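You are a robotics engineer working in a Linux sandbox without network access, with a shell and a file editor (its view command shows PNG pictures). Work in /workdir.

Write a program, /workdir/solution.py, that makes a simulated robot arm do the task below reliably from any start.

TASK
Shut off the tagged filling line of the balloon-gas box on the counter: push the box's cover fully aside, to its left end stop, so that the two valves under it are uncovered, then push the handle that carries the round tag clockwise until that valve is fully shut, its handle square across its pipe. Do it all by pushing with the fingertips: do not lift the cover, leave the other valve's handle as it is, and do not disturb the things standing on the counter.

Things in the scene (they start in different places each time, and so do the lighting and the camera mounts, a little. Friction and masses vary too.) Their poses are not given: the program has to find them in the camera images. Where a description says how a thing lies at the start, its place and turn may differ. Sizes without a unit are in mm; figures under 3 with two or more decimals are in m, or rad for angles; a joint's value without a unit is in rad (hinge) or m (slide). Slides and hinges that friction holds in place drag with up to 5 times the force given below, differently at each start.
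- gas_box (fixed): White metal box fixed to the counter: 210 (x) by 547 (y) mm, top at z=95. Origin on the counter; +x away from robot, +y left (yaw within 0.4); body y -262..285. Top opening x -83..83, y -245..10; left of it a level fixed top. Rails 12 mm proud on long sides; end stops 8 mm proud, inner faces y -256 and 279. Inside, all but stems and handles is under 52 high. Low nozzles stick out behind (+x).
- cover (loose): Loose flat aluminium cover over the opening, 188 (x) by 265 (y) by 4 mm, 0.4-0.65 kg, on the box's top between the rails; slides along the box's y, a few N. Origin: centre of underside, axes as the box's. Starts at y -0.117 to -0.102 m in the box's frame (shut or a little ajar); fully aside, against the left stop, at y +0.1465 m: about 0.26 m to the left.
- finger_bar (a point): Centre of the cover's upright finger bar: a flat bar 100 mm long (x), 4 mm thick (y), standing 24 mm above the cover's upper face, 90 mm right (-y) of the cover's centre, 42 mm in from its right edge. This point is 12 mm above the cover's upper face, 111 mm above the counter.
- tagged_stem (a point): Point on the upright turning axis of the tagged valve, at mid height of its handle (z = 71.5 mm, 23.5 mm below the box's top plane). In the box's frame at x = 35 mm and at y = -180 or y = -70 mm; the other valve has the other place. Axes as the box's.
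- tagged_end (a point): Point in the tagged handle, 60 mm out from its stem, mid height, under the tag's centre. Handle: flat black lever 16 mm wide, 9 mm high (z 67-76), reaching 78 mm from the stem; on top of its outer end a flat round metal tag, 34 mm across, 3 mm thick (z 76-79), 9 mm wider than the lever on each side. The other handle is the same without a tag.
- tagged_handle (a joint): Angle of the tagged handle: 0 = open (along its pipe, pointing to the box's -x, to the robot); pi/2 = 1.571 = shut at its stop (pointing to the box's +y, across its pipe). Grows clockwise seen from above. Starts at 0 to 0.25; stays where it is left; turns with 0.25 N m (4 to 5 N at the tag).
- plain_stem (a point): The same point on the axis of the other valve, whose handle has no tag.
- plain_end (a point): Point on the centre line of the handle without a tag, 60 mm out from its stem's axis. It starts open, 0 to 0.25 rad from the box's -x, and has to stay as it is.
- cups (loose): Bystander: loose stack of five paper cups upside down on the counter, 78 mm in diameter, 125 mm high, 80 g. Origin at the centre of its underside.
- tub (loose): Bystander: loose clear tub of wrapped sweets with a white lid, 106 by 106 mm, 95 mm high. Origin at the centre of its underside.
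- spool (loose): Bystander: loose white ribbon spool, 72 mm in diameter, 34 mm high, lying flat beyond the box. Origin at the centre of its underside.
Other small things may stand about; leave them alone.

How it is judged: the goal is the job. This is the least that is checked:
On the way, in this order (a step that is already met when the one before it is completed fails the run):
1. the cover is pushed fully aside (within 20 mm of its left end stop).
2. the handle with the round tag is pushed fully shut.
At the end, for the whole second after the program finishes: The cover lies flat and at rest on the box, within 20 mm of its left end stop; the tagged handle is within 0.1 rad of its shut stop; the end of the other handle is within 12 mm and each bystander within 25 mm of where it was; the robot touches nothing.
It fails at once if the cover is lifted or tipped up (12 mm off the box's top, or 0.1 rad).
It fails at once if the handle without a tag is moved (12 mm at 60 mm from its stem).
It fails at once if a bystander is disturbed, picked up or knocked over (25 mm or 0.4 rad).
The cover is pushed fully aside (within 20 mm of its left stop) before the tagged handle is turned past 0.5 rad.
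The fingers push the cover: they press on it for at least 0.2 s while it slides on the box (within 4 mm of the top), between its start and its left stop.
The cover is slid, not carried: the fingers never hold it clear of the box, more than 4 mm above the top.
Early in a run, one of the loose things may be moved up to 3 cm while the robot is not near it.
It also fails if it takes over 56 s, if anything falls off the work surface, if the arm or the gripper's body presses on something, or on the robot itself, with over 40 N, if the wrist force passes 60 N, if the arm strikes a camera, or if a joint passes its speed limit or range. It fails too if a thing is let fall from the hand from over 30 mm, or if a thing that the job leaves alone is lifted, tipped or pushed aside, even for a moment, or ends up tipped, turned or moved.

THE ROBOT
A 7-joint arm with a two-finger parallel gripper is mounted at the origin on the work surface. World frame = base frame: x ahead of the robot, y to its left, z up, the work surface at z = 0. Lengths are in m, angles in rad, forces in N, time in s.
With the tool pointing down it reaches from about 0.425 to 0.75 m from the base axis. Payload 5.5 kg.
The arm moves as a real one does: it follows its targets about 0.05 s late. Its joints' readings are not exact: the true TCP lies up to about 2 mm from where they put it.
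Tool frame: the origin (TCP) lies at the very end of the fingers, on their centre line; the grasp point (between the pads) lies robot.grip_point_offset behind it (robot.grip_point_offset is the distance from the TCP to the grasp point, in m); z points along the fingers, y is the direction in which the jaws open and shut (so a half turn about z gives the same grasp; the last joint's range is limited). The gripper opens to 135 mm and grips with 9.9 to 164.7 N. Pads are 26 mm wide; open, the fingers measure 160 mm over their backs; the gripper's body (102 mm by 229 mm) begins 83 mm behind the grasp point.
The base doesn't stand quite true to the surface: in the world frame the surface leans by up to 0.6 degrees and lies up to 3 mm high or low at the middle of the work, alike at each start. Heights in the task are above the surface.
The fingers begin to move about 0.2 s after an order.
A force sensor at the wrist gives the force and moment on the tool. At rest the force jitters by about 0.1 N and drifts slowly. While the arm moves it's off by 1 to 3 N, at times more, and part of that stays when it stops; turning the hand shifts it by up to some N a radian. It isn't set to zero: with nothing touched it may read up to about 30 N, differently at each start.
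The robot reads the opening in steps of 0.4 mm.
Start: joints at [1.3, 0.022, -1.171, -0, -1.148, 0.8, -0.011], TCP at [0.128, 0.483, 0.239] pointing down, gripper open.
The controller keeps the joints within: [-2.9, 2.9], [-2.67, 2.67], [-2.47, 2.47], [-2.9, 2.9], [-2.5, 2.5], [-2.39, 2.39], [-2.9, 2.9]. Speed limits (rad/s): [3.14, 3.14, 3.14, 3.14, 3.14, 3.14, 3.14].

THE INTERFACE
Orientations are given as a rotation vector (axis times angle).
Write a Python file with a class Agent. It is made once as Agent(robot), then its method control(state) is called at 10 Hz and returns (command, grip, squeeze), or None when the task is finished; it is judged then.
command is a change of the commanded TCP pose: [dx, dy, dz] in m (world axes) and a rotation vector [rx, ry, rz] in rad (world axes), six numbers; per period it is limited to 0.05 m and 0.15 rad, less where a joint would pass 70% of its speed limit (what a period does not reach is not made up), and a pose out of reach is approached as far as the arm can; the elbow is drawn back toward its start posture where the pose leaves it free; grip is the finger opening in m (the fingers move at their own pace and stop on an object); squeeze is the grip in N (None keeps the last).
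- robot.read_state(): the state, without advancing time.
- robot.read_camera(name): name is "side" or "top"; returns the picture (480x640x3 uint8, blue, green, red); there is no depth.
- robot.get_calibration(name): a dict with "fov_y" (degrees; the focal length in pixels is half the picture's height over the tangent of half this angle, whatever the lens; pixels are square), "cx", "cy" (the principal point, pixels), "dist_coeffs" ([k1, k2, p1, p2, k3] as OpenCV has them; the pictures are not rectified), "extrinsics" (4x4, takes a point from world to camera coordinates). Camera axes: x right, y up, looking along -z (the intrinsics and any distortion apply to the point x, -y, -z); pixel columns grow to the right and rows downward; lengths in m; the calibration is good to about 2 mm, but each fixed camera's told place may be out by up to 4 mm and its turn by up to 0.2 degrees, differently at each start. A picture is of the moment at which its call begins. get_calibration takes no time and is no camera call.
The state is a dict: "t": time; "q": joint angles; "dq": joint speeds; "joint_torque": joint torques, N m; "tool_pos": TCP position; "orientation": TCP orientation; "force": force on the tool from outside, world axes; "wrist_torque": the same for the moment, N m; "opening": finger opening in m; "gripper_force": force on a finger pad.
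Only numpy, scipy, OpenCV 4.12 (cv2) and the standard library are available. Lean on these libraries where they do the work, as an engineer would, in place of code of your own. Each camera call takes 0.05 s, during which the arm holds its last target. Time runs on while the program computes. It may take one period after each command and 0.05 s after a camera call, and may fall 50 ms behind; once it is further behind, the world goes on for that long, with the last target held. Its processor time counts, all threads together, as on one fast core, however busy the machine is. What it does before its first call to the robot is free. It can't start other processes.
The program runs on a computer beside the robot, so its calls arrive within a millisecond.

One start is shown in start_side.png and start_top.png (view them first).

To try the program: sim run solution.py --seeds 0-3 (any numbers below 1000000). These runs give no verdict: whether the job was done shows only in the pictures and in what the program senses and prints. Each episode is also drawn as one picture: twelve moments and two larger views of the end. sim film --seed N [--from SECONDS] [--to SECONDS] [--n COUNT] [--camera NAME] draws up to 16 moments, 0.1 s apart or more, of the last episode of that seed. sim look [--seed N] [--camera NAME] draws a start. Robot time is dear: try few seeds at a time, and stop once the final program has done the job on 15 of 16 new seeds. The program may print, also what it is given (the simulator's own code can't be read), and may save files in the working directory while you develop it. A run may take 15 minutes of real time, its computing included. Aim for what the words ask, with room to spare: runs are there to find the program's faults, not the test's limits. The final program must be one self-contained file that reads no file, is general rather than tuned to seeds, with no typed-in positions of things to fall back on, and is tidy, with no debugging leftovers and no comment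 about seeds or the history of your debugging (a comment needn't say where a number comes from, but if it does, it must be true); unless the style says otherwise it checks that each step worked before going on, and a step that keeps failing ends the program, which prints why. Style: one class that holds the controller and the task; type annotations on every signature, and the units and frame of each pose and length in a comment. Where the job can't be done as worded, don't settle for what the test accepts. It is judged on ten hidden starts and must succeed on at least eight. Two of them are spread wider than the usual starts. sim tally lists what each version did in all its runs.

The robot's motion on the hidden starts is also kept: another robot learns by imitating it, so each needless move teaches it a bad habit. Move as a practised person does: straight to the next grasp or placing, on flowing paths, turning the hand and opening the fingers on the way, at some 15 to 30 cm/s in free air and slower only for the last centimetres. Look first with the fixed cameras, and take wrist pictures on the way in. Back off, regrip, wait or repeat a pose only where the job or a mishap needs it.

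View /workdir/start_side.png

View /workdir/start_top.png

```bash
cd /workdir; ls -la; sim --help; sim run --help; sim look --help; sim film --help; nproc; python3 -c "import cv2,scipy,sys;print(cv2.__version__,scipy.__version__,sys.version)"
```

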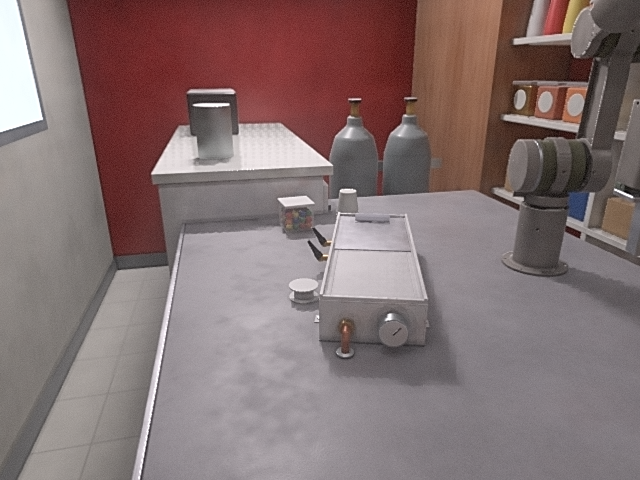

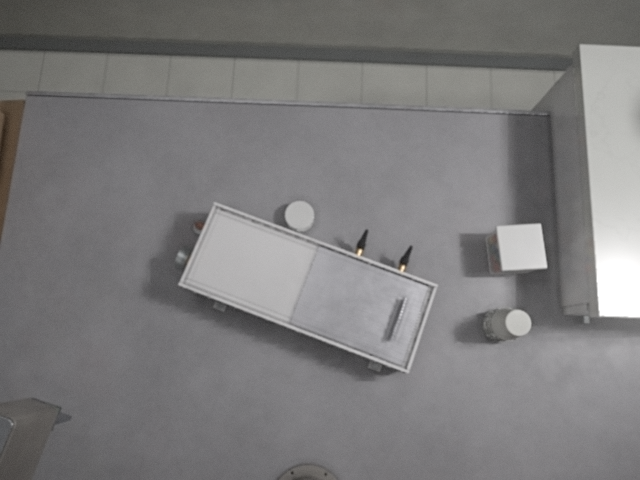

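```text
total 788
drwxr-xr-x  3 agent agent   4096 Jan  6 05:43 .
drwxr-xr-x 23 root  root    4096 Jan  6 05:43 ..
drwxr-xr-x  2 agent agent   4096 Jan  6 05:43 pics
-rw-r--r--  1 agent agent 441358 Jan  1  1970 start_side.png
-rw-r--r--  1 agent agent 349697 Jan  1  1970 start_top.png
usage: sim [-h] {run,look,film,tally} ...

positional arguments:
  {run,look,film,tally}

options:
  -h, --help            show this help message and exit
usage: sim run [-h] [--seeds SEEDS] [--film] program

positional arguments:
  program

options:
  -h, --help     show this help message and exit
  --seeds SEEDS
  --film
usage: sim look [-h] [--seed SEED] [--camera CAMERA]

options:
  -h, --help       show this help message and exit
  --seed SEED
  --camera CAMERA
usage: sim film [-h] [--seed SEED] [--from START] [--to STOP] [--n N]
                [--camera CAMERA]

options:
  -h, --help       show this help message and exit
  --seed SEED
  --from START
  --to STOP
  --n N
  --camera CAMERA
4
4.12.0 1.16.1 3.13.15 (main, Aug  5 2026, 12:25:43) [GCC 15.3.0]
```

```bash
cd /workdir; mkdir -p d; cat > probe.py <<'E'
import numpy as np, cv2, pickle, time, os
class Agent:
    def __init__(s, robot):
        s.r=robot
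    def control(s, st):
        d={'st':st}
        for n in ('top','side'):
            d[n]=s.r.read_camera(n); d['c'+n]=s.r.get_calibration(n)
        d['top2']=s.r.read_camera('top')
        k=len(os.listdir('/workdir/d'))
        pickle.dump(d,open(f'/workdir/d/s{k}.pkl','wb'))
        print(k,st,d['ctop'],d['cside'],s.r.grip_point_offset, [a for a in dir(s.r) if a[0]!='_'])
        return None
E
sim run probe.py --seeds 0-1; ls d pics; sim look --seed 2; sim tally
```

```text
seed 0: ran (1.45 s)
  peaks (forces smoothed over 0.04 s; joint_speed as a share of its limit): {'wrist_N': 0.03, 'joint_speed': 0.0}
  printed:
    0 {'t': 0.0, 'q': array([ 1.29959864e+00,  2.29760610e-02, -1.17156355e+00,  7.49880817e-05,
           -1.14815256e+00,  8.00197008e-01, -1.13951946e-02]), 'dq': array([-1.08986505e-03, -3.68182069e-04, -7.53215265e-04, -2.98283991e-04,
            3.34230807e-04,  1.42807444e-03, -4.02960068e-06]), 'joint_torque': array([-1.36009571e-01, -5.23792285e+01,  4.71587153e+01, -2.20578918e+00,
            5.81983616e+00, -4.20157836e-02,  5.87504372e-02]), 'tool_pos': array([0.12831924, 0.48288364, 0.237967  ]), 'orientation': array([ 1.91434475e+00, -2.48960062e+00,  1.13495799e-03]), 'force': array([  4.12233869,   7.68318357, -12.85402537]), 'wrist_torque': array([ 0.3252668 , -0.03620173,  0.0813974 ]), 'gripper_force': 0.0, 'opening': 0.135343} {'fov_y': 50.69572559892265, 'cx': 320.0786543505447, 'cy': 241.77313534115459, 'dist_coeffs': array([-0.01391132,  0.        ,  0.        ,  0.        ,  0.        ]), 'extrinsics': array([[-0.02420372, -0.99970378,  0.00255583, -0.01918834],
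           [ 0.97838367, -0.02316217,  0.20549672, -0.59726343],
           [-0.20537665,  0.00747437,  0.97865447, -1.11008781],
           [ 0.        ,  0.        ,  0.        ,  1.        ]])} {'fov_y': 55.30688552236958, 'cx': 323.52958351047806, 'cy': 239.46365160782688, 'dist_coeffs': array([0.01788232, 0.        , 0.        , 0.        , 0.        ]), 'extrinsics': array([[-0.97556635,  0.21888477,  0.01896717,  0.58504938],
           [-0.0607599 , -0.3517509 ,  0.93411966, -0.06055319],
           [ 0.21113629,  0.91014326,  0.35645576, -1.27503651],
           [ 0.        ,  0.        ,  0.        ,  1.        ]])} 0.0115 ['IKError', 'get_calibration', 'grip_point_offset', 'read_camera', 'read_state']
seed 1: ran (1.45 s)
  peaks (forces smoothed over 0.04 s; joint_speed as a share of its limit): {'wrist_N': 0.03, 'joint_speed': 0.0}
  printed:
    1 {'t': 0.0, 'q': array([ 1.29960171e+00,  2.29788827e-02, -1.17156785e+00,  7.19233274e-05,
           -1.14815169e+00,  8.00205152e-01, -1.14012803e-02]), 'dq': array([-9.42068773e-04,  7.16755354e-06,  1.17507421e-03,  5.76071529e-04,
            4.61100126e-04,  6.60896380e-04,  2.85530243e-04]), 'joint_torque': array([-1.27439746e-01, -5.23154609e+01,  4.71893707e+01, -2.12988094e+00,
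            5.87663956e+00, -1.75245446e-02,  5.77520075e-02]), 'tool_pos': array([0.12831803, 0.4828792 , 0.23796361]), 'orientation': array([ 1.91434878e+00, -2.48958516e+00,  1.15209819e-03]), 'force': array([ 1.07786069, -7.49568516, -3.31920024]), 'wrist_torque': array([ 0.01105112, -0.04028953,  0.08310911]), 'gripper_force': 0.0, 'opening': 0.135343} {'fov_y': 50.69572559892265, 'cx': 320.0786543505447, 'cy': 241.77313534115459, 'dist_coeffs': array([-0.01391132,  0.        ,  0.        ,  0.        ,  0.        ]), 'extrinsics': array([[-0.04025168, -0.99918308, -0.00360155,  0.00337356],
           [ 0.97622091, -0.04009455,  0.21303795, -0.5958336 ],
           [-0.21300831,  0.00505923,  0.97703729, -1.13083467],
           [ 0.        ,  0.        ,  0.        ,  1.        ]])} {'fov_y': 55.30688552236958, 'cx': 323.52958351047806, 'cy': 239.46365160782688, 'dist_coeffs': array([0.01788232, 0.        , 0.        , 0.        , 0.        ]), 'extrinsics': array([[-0.9711931 ,  0.23740037, -0.02061601,  0.57884315],
           [-0.10558902, -0.35116811,  0.93033968, -0.02981233],
           [ 0.2136233 ,  0.9057163 ,  0.36611892, -1.29576599],
           [ 0.        ,  0.        ,  0.        ,  1.        ]])} 0.0115 ['IKError', 'get_calibration', 'grip_point_offset', 'read_camera', 'read_state']
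2 run
d:
s0.pkl
s1.pkl

pics:
picture: /workdir/pics/look_1.png
version 1, probe.py: 2 runs, on seeds 0-1; peak wrist force 0 N, highest fall 0 mm, largest shift of a thing to be left alone 0 mm
The program as it stands hasn't run.
```

View /workdir/pics/look_1.png

```bash
cd /workdir; python3 -c "
import pickle,cv2,numpy as np
o=[]
for k in (0,1):
    d=pickle.load(open(f'd/s{k}.pkl','rb'))
    for n in ('ctop','cside'): print(np.linalg.inv(d[n]['extrinsics'])[:3,3])
    o.append(np.hstack([cv2.resize(d['top'][140:440,120:520],None,fx=2.5,fy=2.5,interpolation=cv2.INTER_CUBIC),cv2.resize(d['side'][130:430,230:500],None,fx=2.5,fy=2.5,interpolation=cv2.INTER_CUBIC)]))
    print((d['top'].astype(float)-d['top2']).std())
cv2.imwrite('v.png',np.vstack(o))
"
```

View /workdir/v.png

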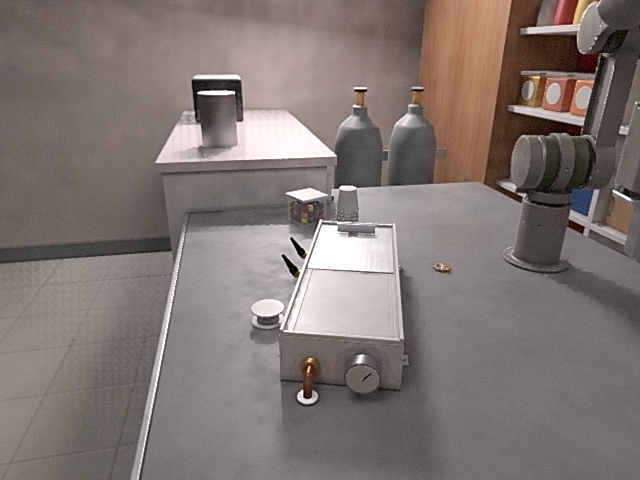

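```text
[ 0.35590224 -0.02471937  1.20917711]
[0.83628176 1.01110785 0.4999613 ]
2.216357131408362
[ 0.34092382 -0.01479773  1.23181495]
[0.83582643 1.02570966 0.51407347]
2.3140288067569594
```

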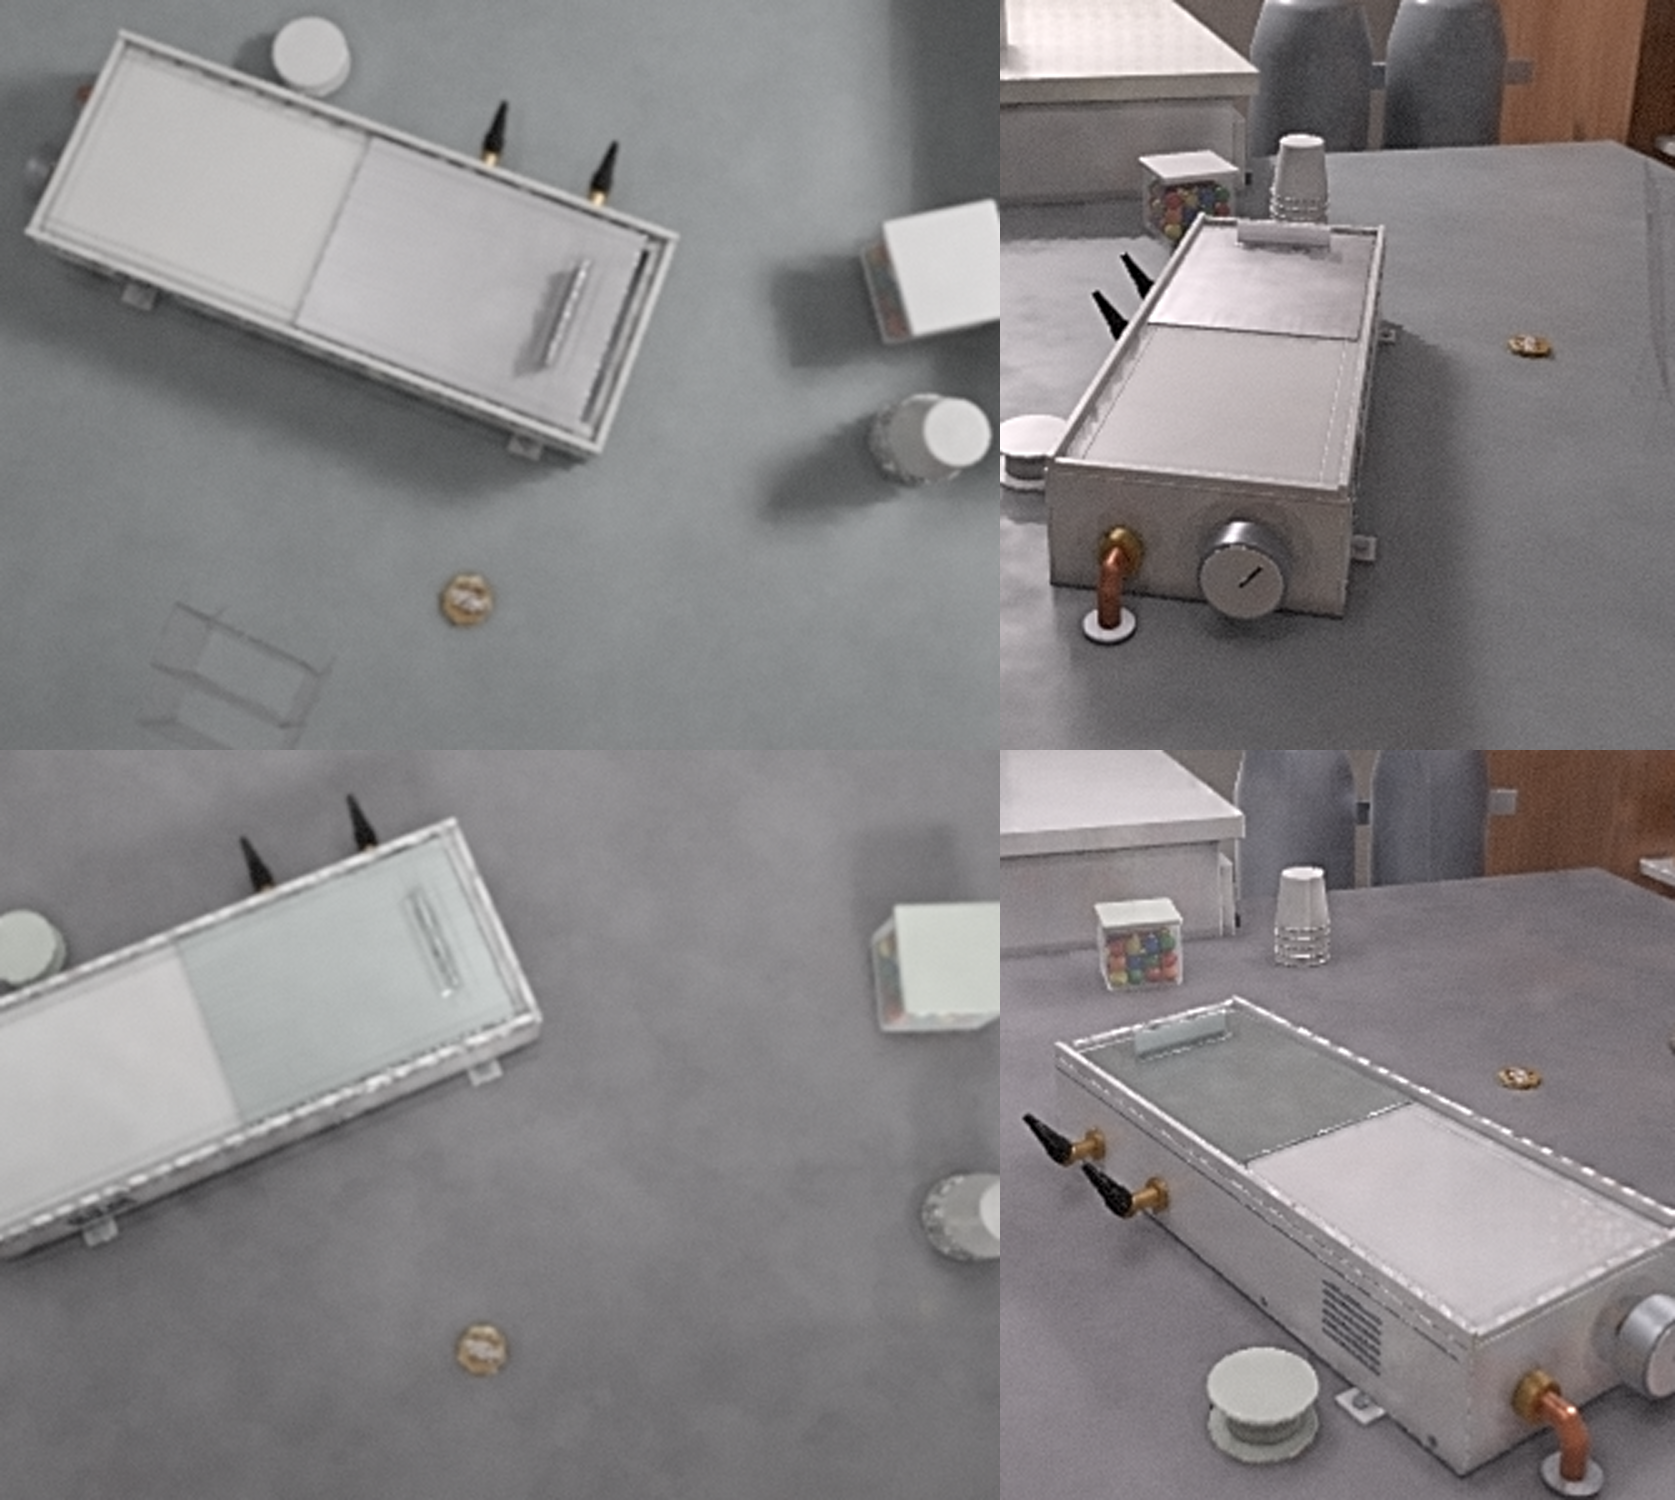

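```bash
cd /workdir; sed -i '/print/d' probe.py; sim run probe.py --seeds 2-7 >/dev/null; cat > t1.py <<'E'
import pickle,cv2,numpy as np
o=[]
for k in range(8):
    d=pickle.load(open(f'd/s{k}.pkl','rb')); o.append(d['top'])
o.append(o[0]*0)
cv2.imwrite('v.png',np.vstack([np.hstack(o[i:i+3]) for i in (0,3,6)]))
E
python3 t1.py
```

View /workdir/v.png

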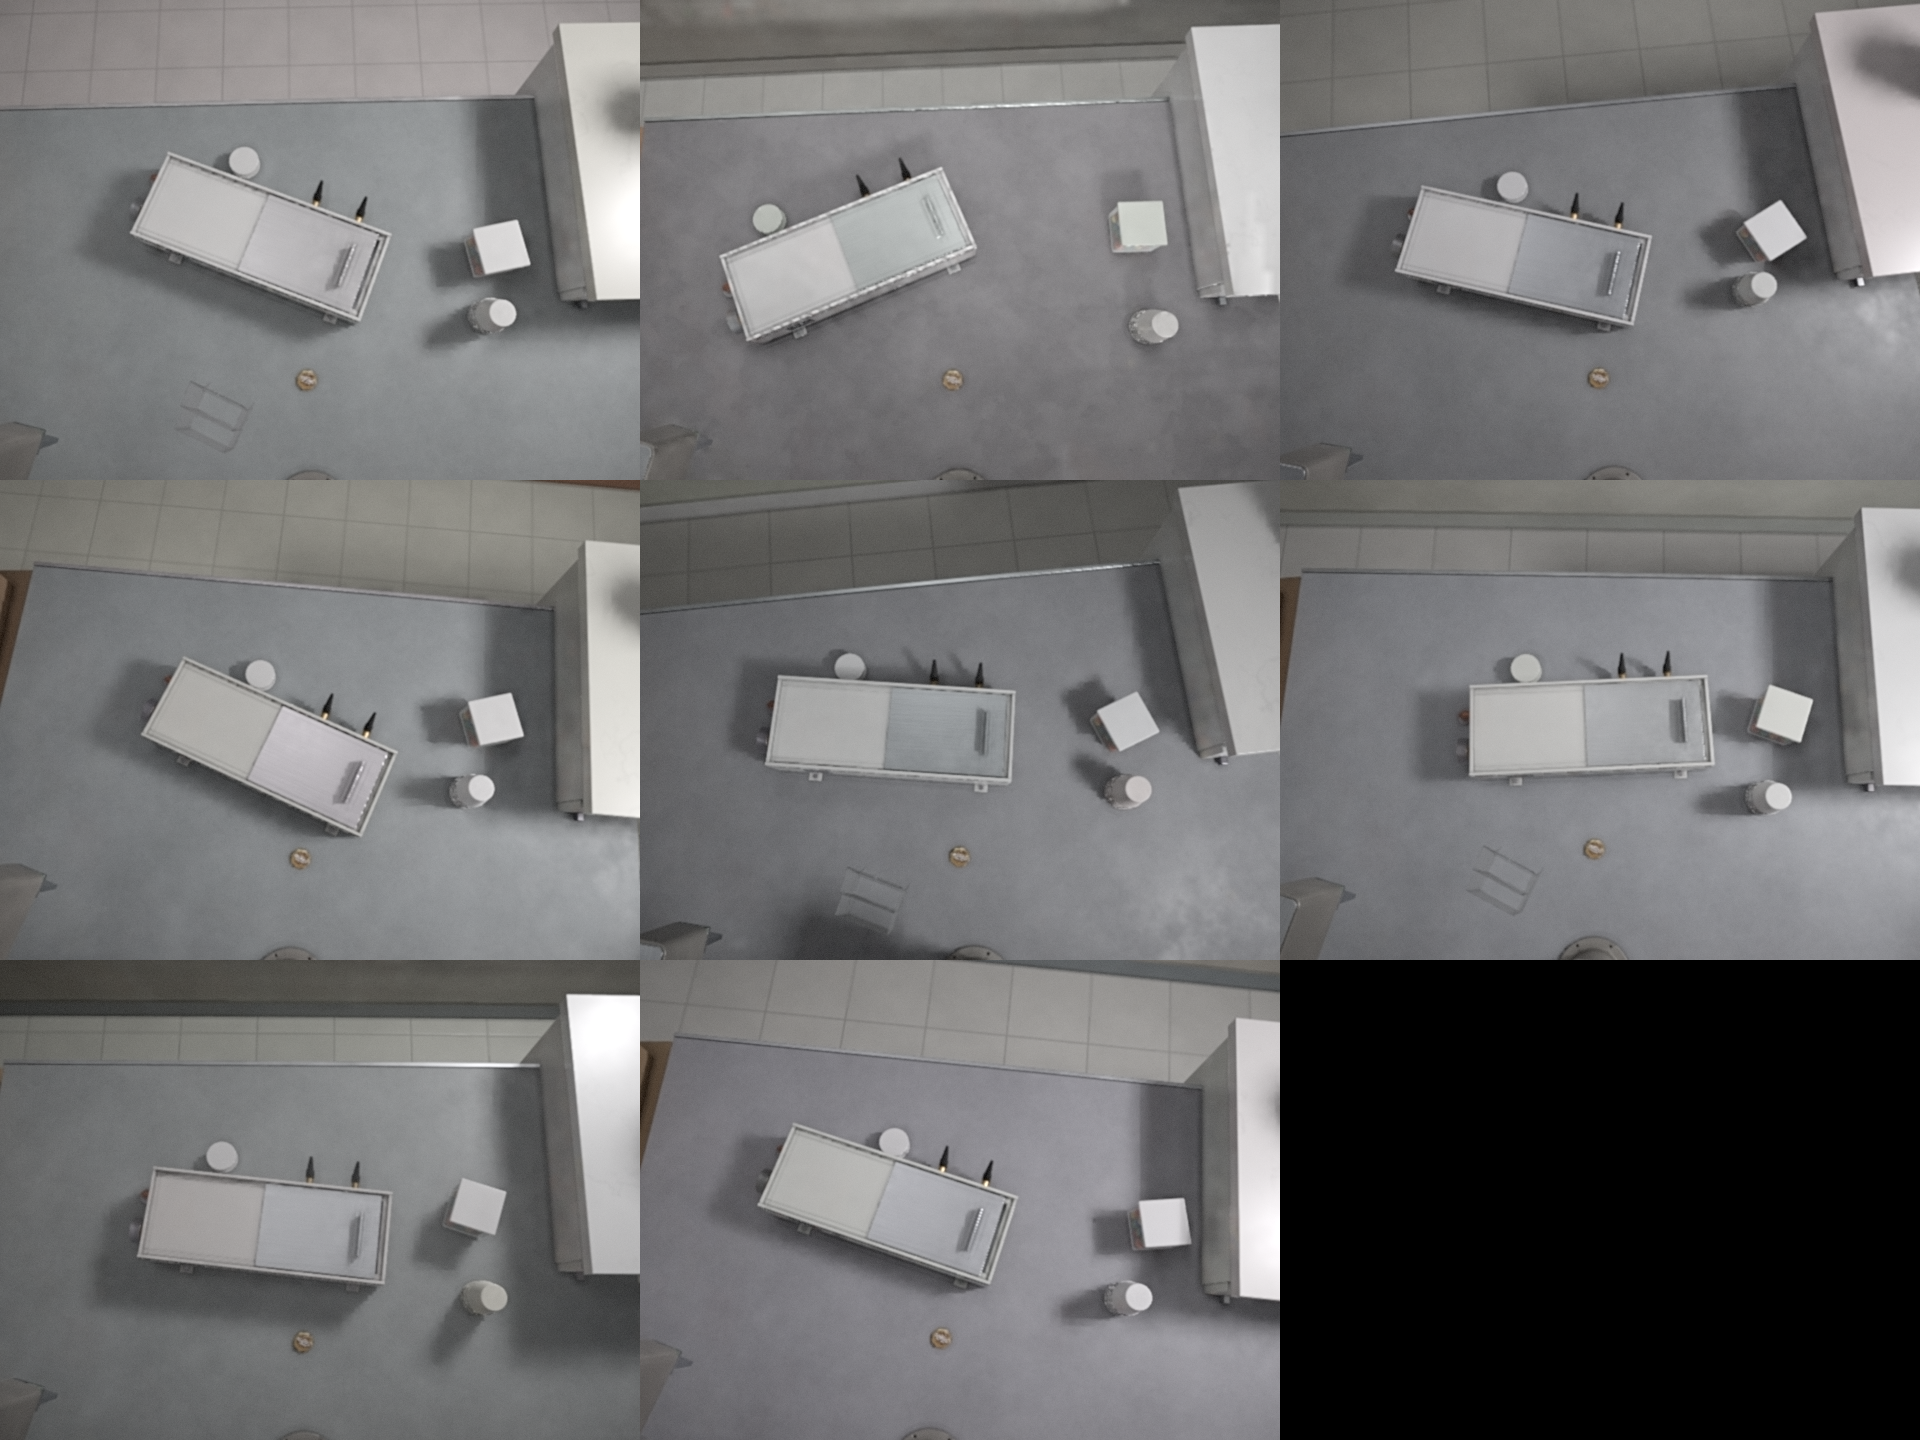

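```bash
cd /workdir; cat > vis.py <<'E'
import pickle,cv2,numpy as np,time
from scipy.optimize import least_squares, minimize
from scipy.ndimage import map_coordinates
def project(cal,P):
    E=cal['extrinsics']; c=(P@E[:3,:3].T+E[:3,3])*[1,-1,-1]
    f=240/np.tan(np.radians(cal['fov_y'])/2)
    u=c[...,:2]/c[...,2:]; r2=(u**2).sum(-1,keepdims=True); k=cal['dist_coeffs']
    return u*(1+k[0]*r2)*f+[cal['cx'],cal['cy']]
def b2w(p,P):
    c,s=np.cos(p[2]),np.sin(p[2]); return P@np.array([[c,s,0],[-s,c,0],[0,0,1]])+[p[0],p[1],0]
def rect(img,cal,p,xs,ys,z):
    X,Y=np.meshgrid(xs,ys,indexing='ij'); uv=project(cal,b2w(p,np.stack([X,Y,X*0+z],-1))).astype(np.float32)
    return cv2.remap(img,uv[...,0],uv[...,1],cv2.INTER_CUBIC,borderMode=cv2.BORDER_REPLICATE)
def coarse(img,cal):
    g=np.log(cv2.cvtColor(img,cv2.COLOR_BGR2GRAY).astype(np.float32)+10)
    h=.004; xs=np.arange(.15,.95,h); ys=np.arange(-.6,.6,h)
    R=rect(g,cal,(0,0,0),xs,ys,.105)
    gx=np.clip(cv2.Sobel(R,-1,0,1)/8,-.06,.06); gy=np.clip(cv2.Sobel(R,-1,1,0)/8,-.06,.06)
    best=[]
    for yaw in np.arange(-.7,.7,.02):
        pass
    return R
E
cat > t2.py <<'E'
from vis import *
def find(img,cal):
    g=cv2.cvtColor(img,cv2.COLOR_BGR2GRAY).astype(np.float32)
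    h=.005; xs=np.arange(.1,1.0,h); ys=np.arange(-.65,.65,h)
    R=rect(cv2.GaussianBlur(g,(0,0),.8),cal,(0,0,0),xs,ys,.105)
    best=(-1e9,)
    n=(len(ys)-1)/2,(len(xs)-1)/2
    for yaw in np.arange(-.7,.701,.025):
        c,s=np.cos(yaw),np.sin(yaw)
        M=np.array([[c,s,0],[-s,c,0]]); M[:,2]=np.array(n)-M[:,:2]@n
        Q=cv2.warpAffine(R,M,R.shape[::-1],flags=cv2.INTER_LINEAR|cv2.WARP_INVERSE_MAP,borderMode=cv2.BORDER_REPLICATE)
        gx=cv2.blur(np.clip(np.roll(Q,-2,0)-np.roll(Q,2,0),-30,30),(109,1))
        gy=cv2.blur(np.clip(np.roll(Q,-2,1)-np.roll(Q,2,1),-30,30),(1,41))
        S=np.roll(gx,21,0)-np.roll(gx,-21,0)+np.roll(gy,55,1)-np.roll(gy,-55,1)
        _,v,_,l=cv2.minMaxLoc(S)
        if v>best[0]:
            j,i=M@[l[0],l[1],1]; best=(v,xs[0]+i*h,ys[0]+j*h,yaw)
    v,x,y,yaw=best
    return v,np.array([x+.0115*np.sin(yaw),y-.0115*np.cos(yaw),yaw])
if __name__=='__main__':
  o=[]
  for k in range(8):
    d=pickle.load(open(f'd/s{k}.pkl','rb')); t=time.time(); v,p=find(d['top'],d['ctop']); print(k,v,p,time.time()-t)
    xs=np.arange(.14,-.14,-.001); ys=np.arange(.32,-.3,-.001)
    r=rect(d['top'],d['ctop'],p,xs,ys,.105)
    r2=rect(d['side'],d['cside'],p,xs,ys,.105)
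    for q in (r,r2):
      for x in (35,245):
        for y in (35,582): cv2.circle(q,(y,x),2,(0,0,255),-1)
    o.append(np.hstack([r,r2]))
  cv2.imwrite('v.png',np.vstack(o[:4]));cv2.imwrite('v2.png',np.vstack(o[4:]))
E
python3 t2.py
```

View /workdir/v.png

View /workdir/v2.png

```text
0 110.08794403076172 [ 0.61008249  0.08140878 -0.375     ] 0.04004859924316406
1 119.75016784667969 [0.57486324 0.22146094 0.35      ] 0.03821253776550293
2 115.2442626953125 [ 0.58222207  0.12403706 -0.325     ] 0.03740048408508301
3 103.70356750488281 [ 0.52989577  0.07835382 -0.325     ] 0.049893856048583984
4 117.0611572265625 [ 0.57508199  0.11042247 -0.175     ] 0.058753252029418945
5 110.00566101074219 [ 0.55988993 -0.00056619  0.075     ] 0.04551887512207031
6 98.0483169555664 [ 0.54712564  0.06889405 -0.1       ] 0.057257890701293945
7 105.43650817871094 [ 0.57164704  0.13661927 -0.225     ] 0.057578086853027344
```

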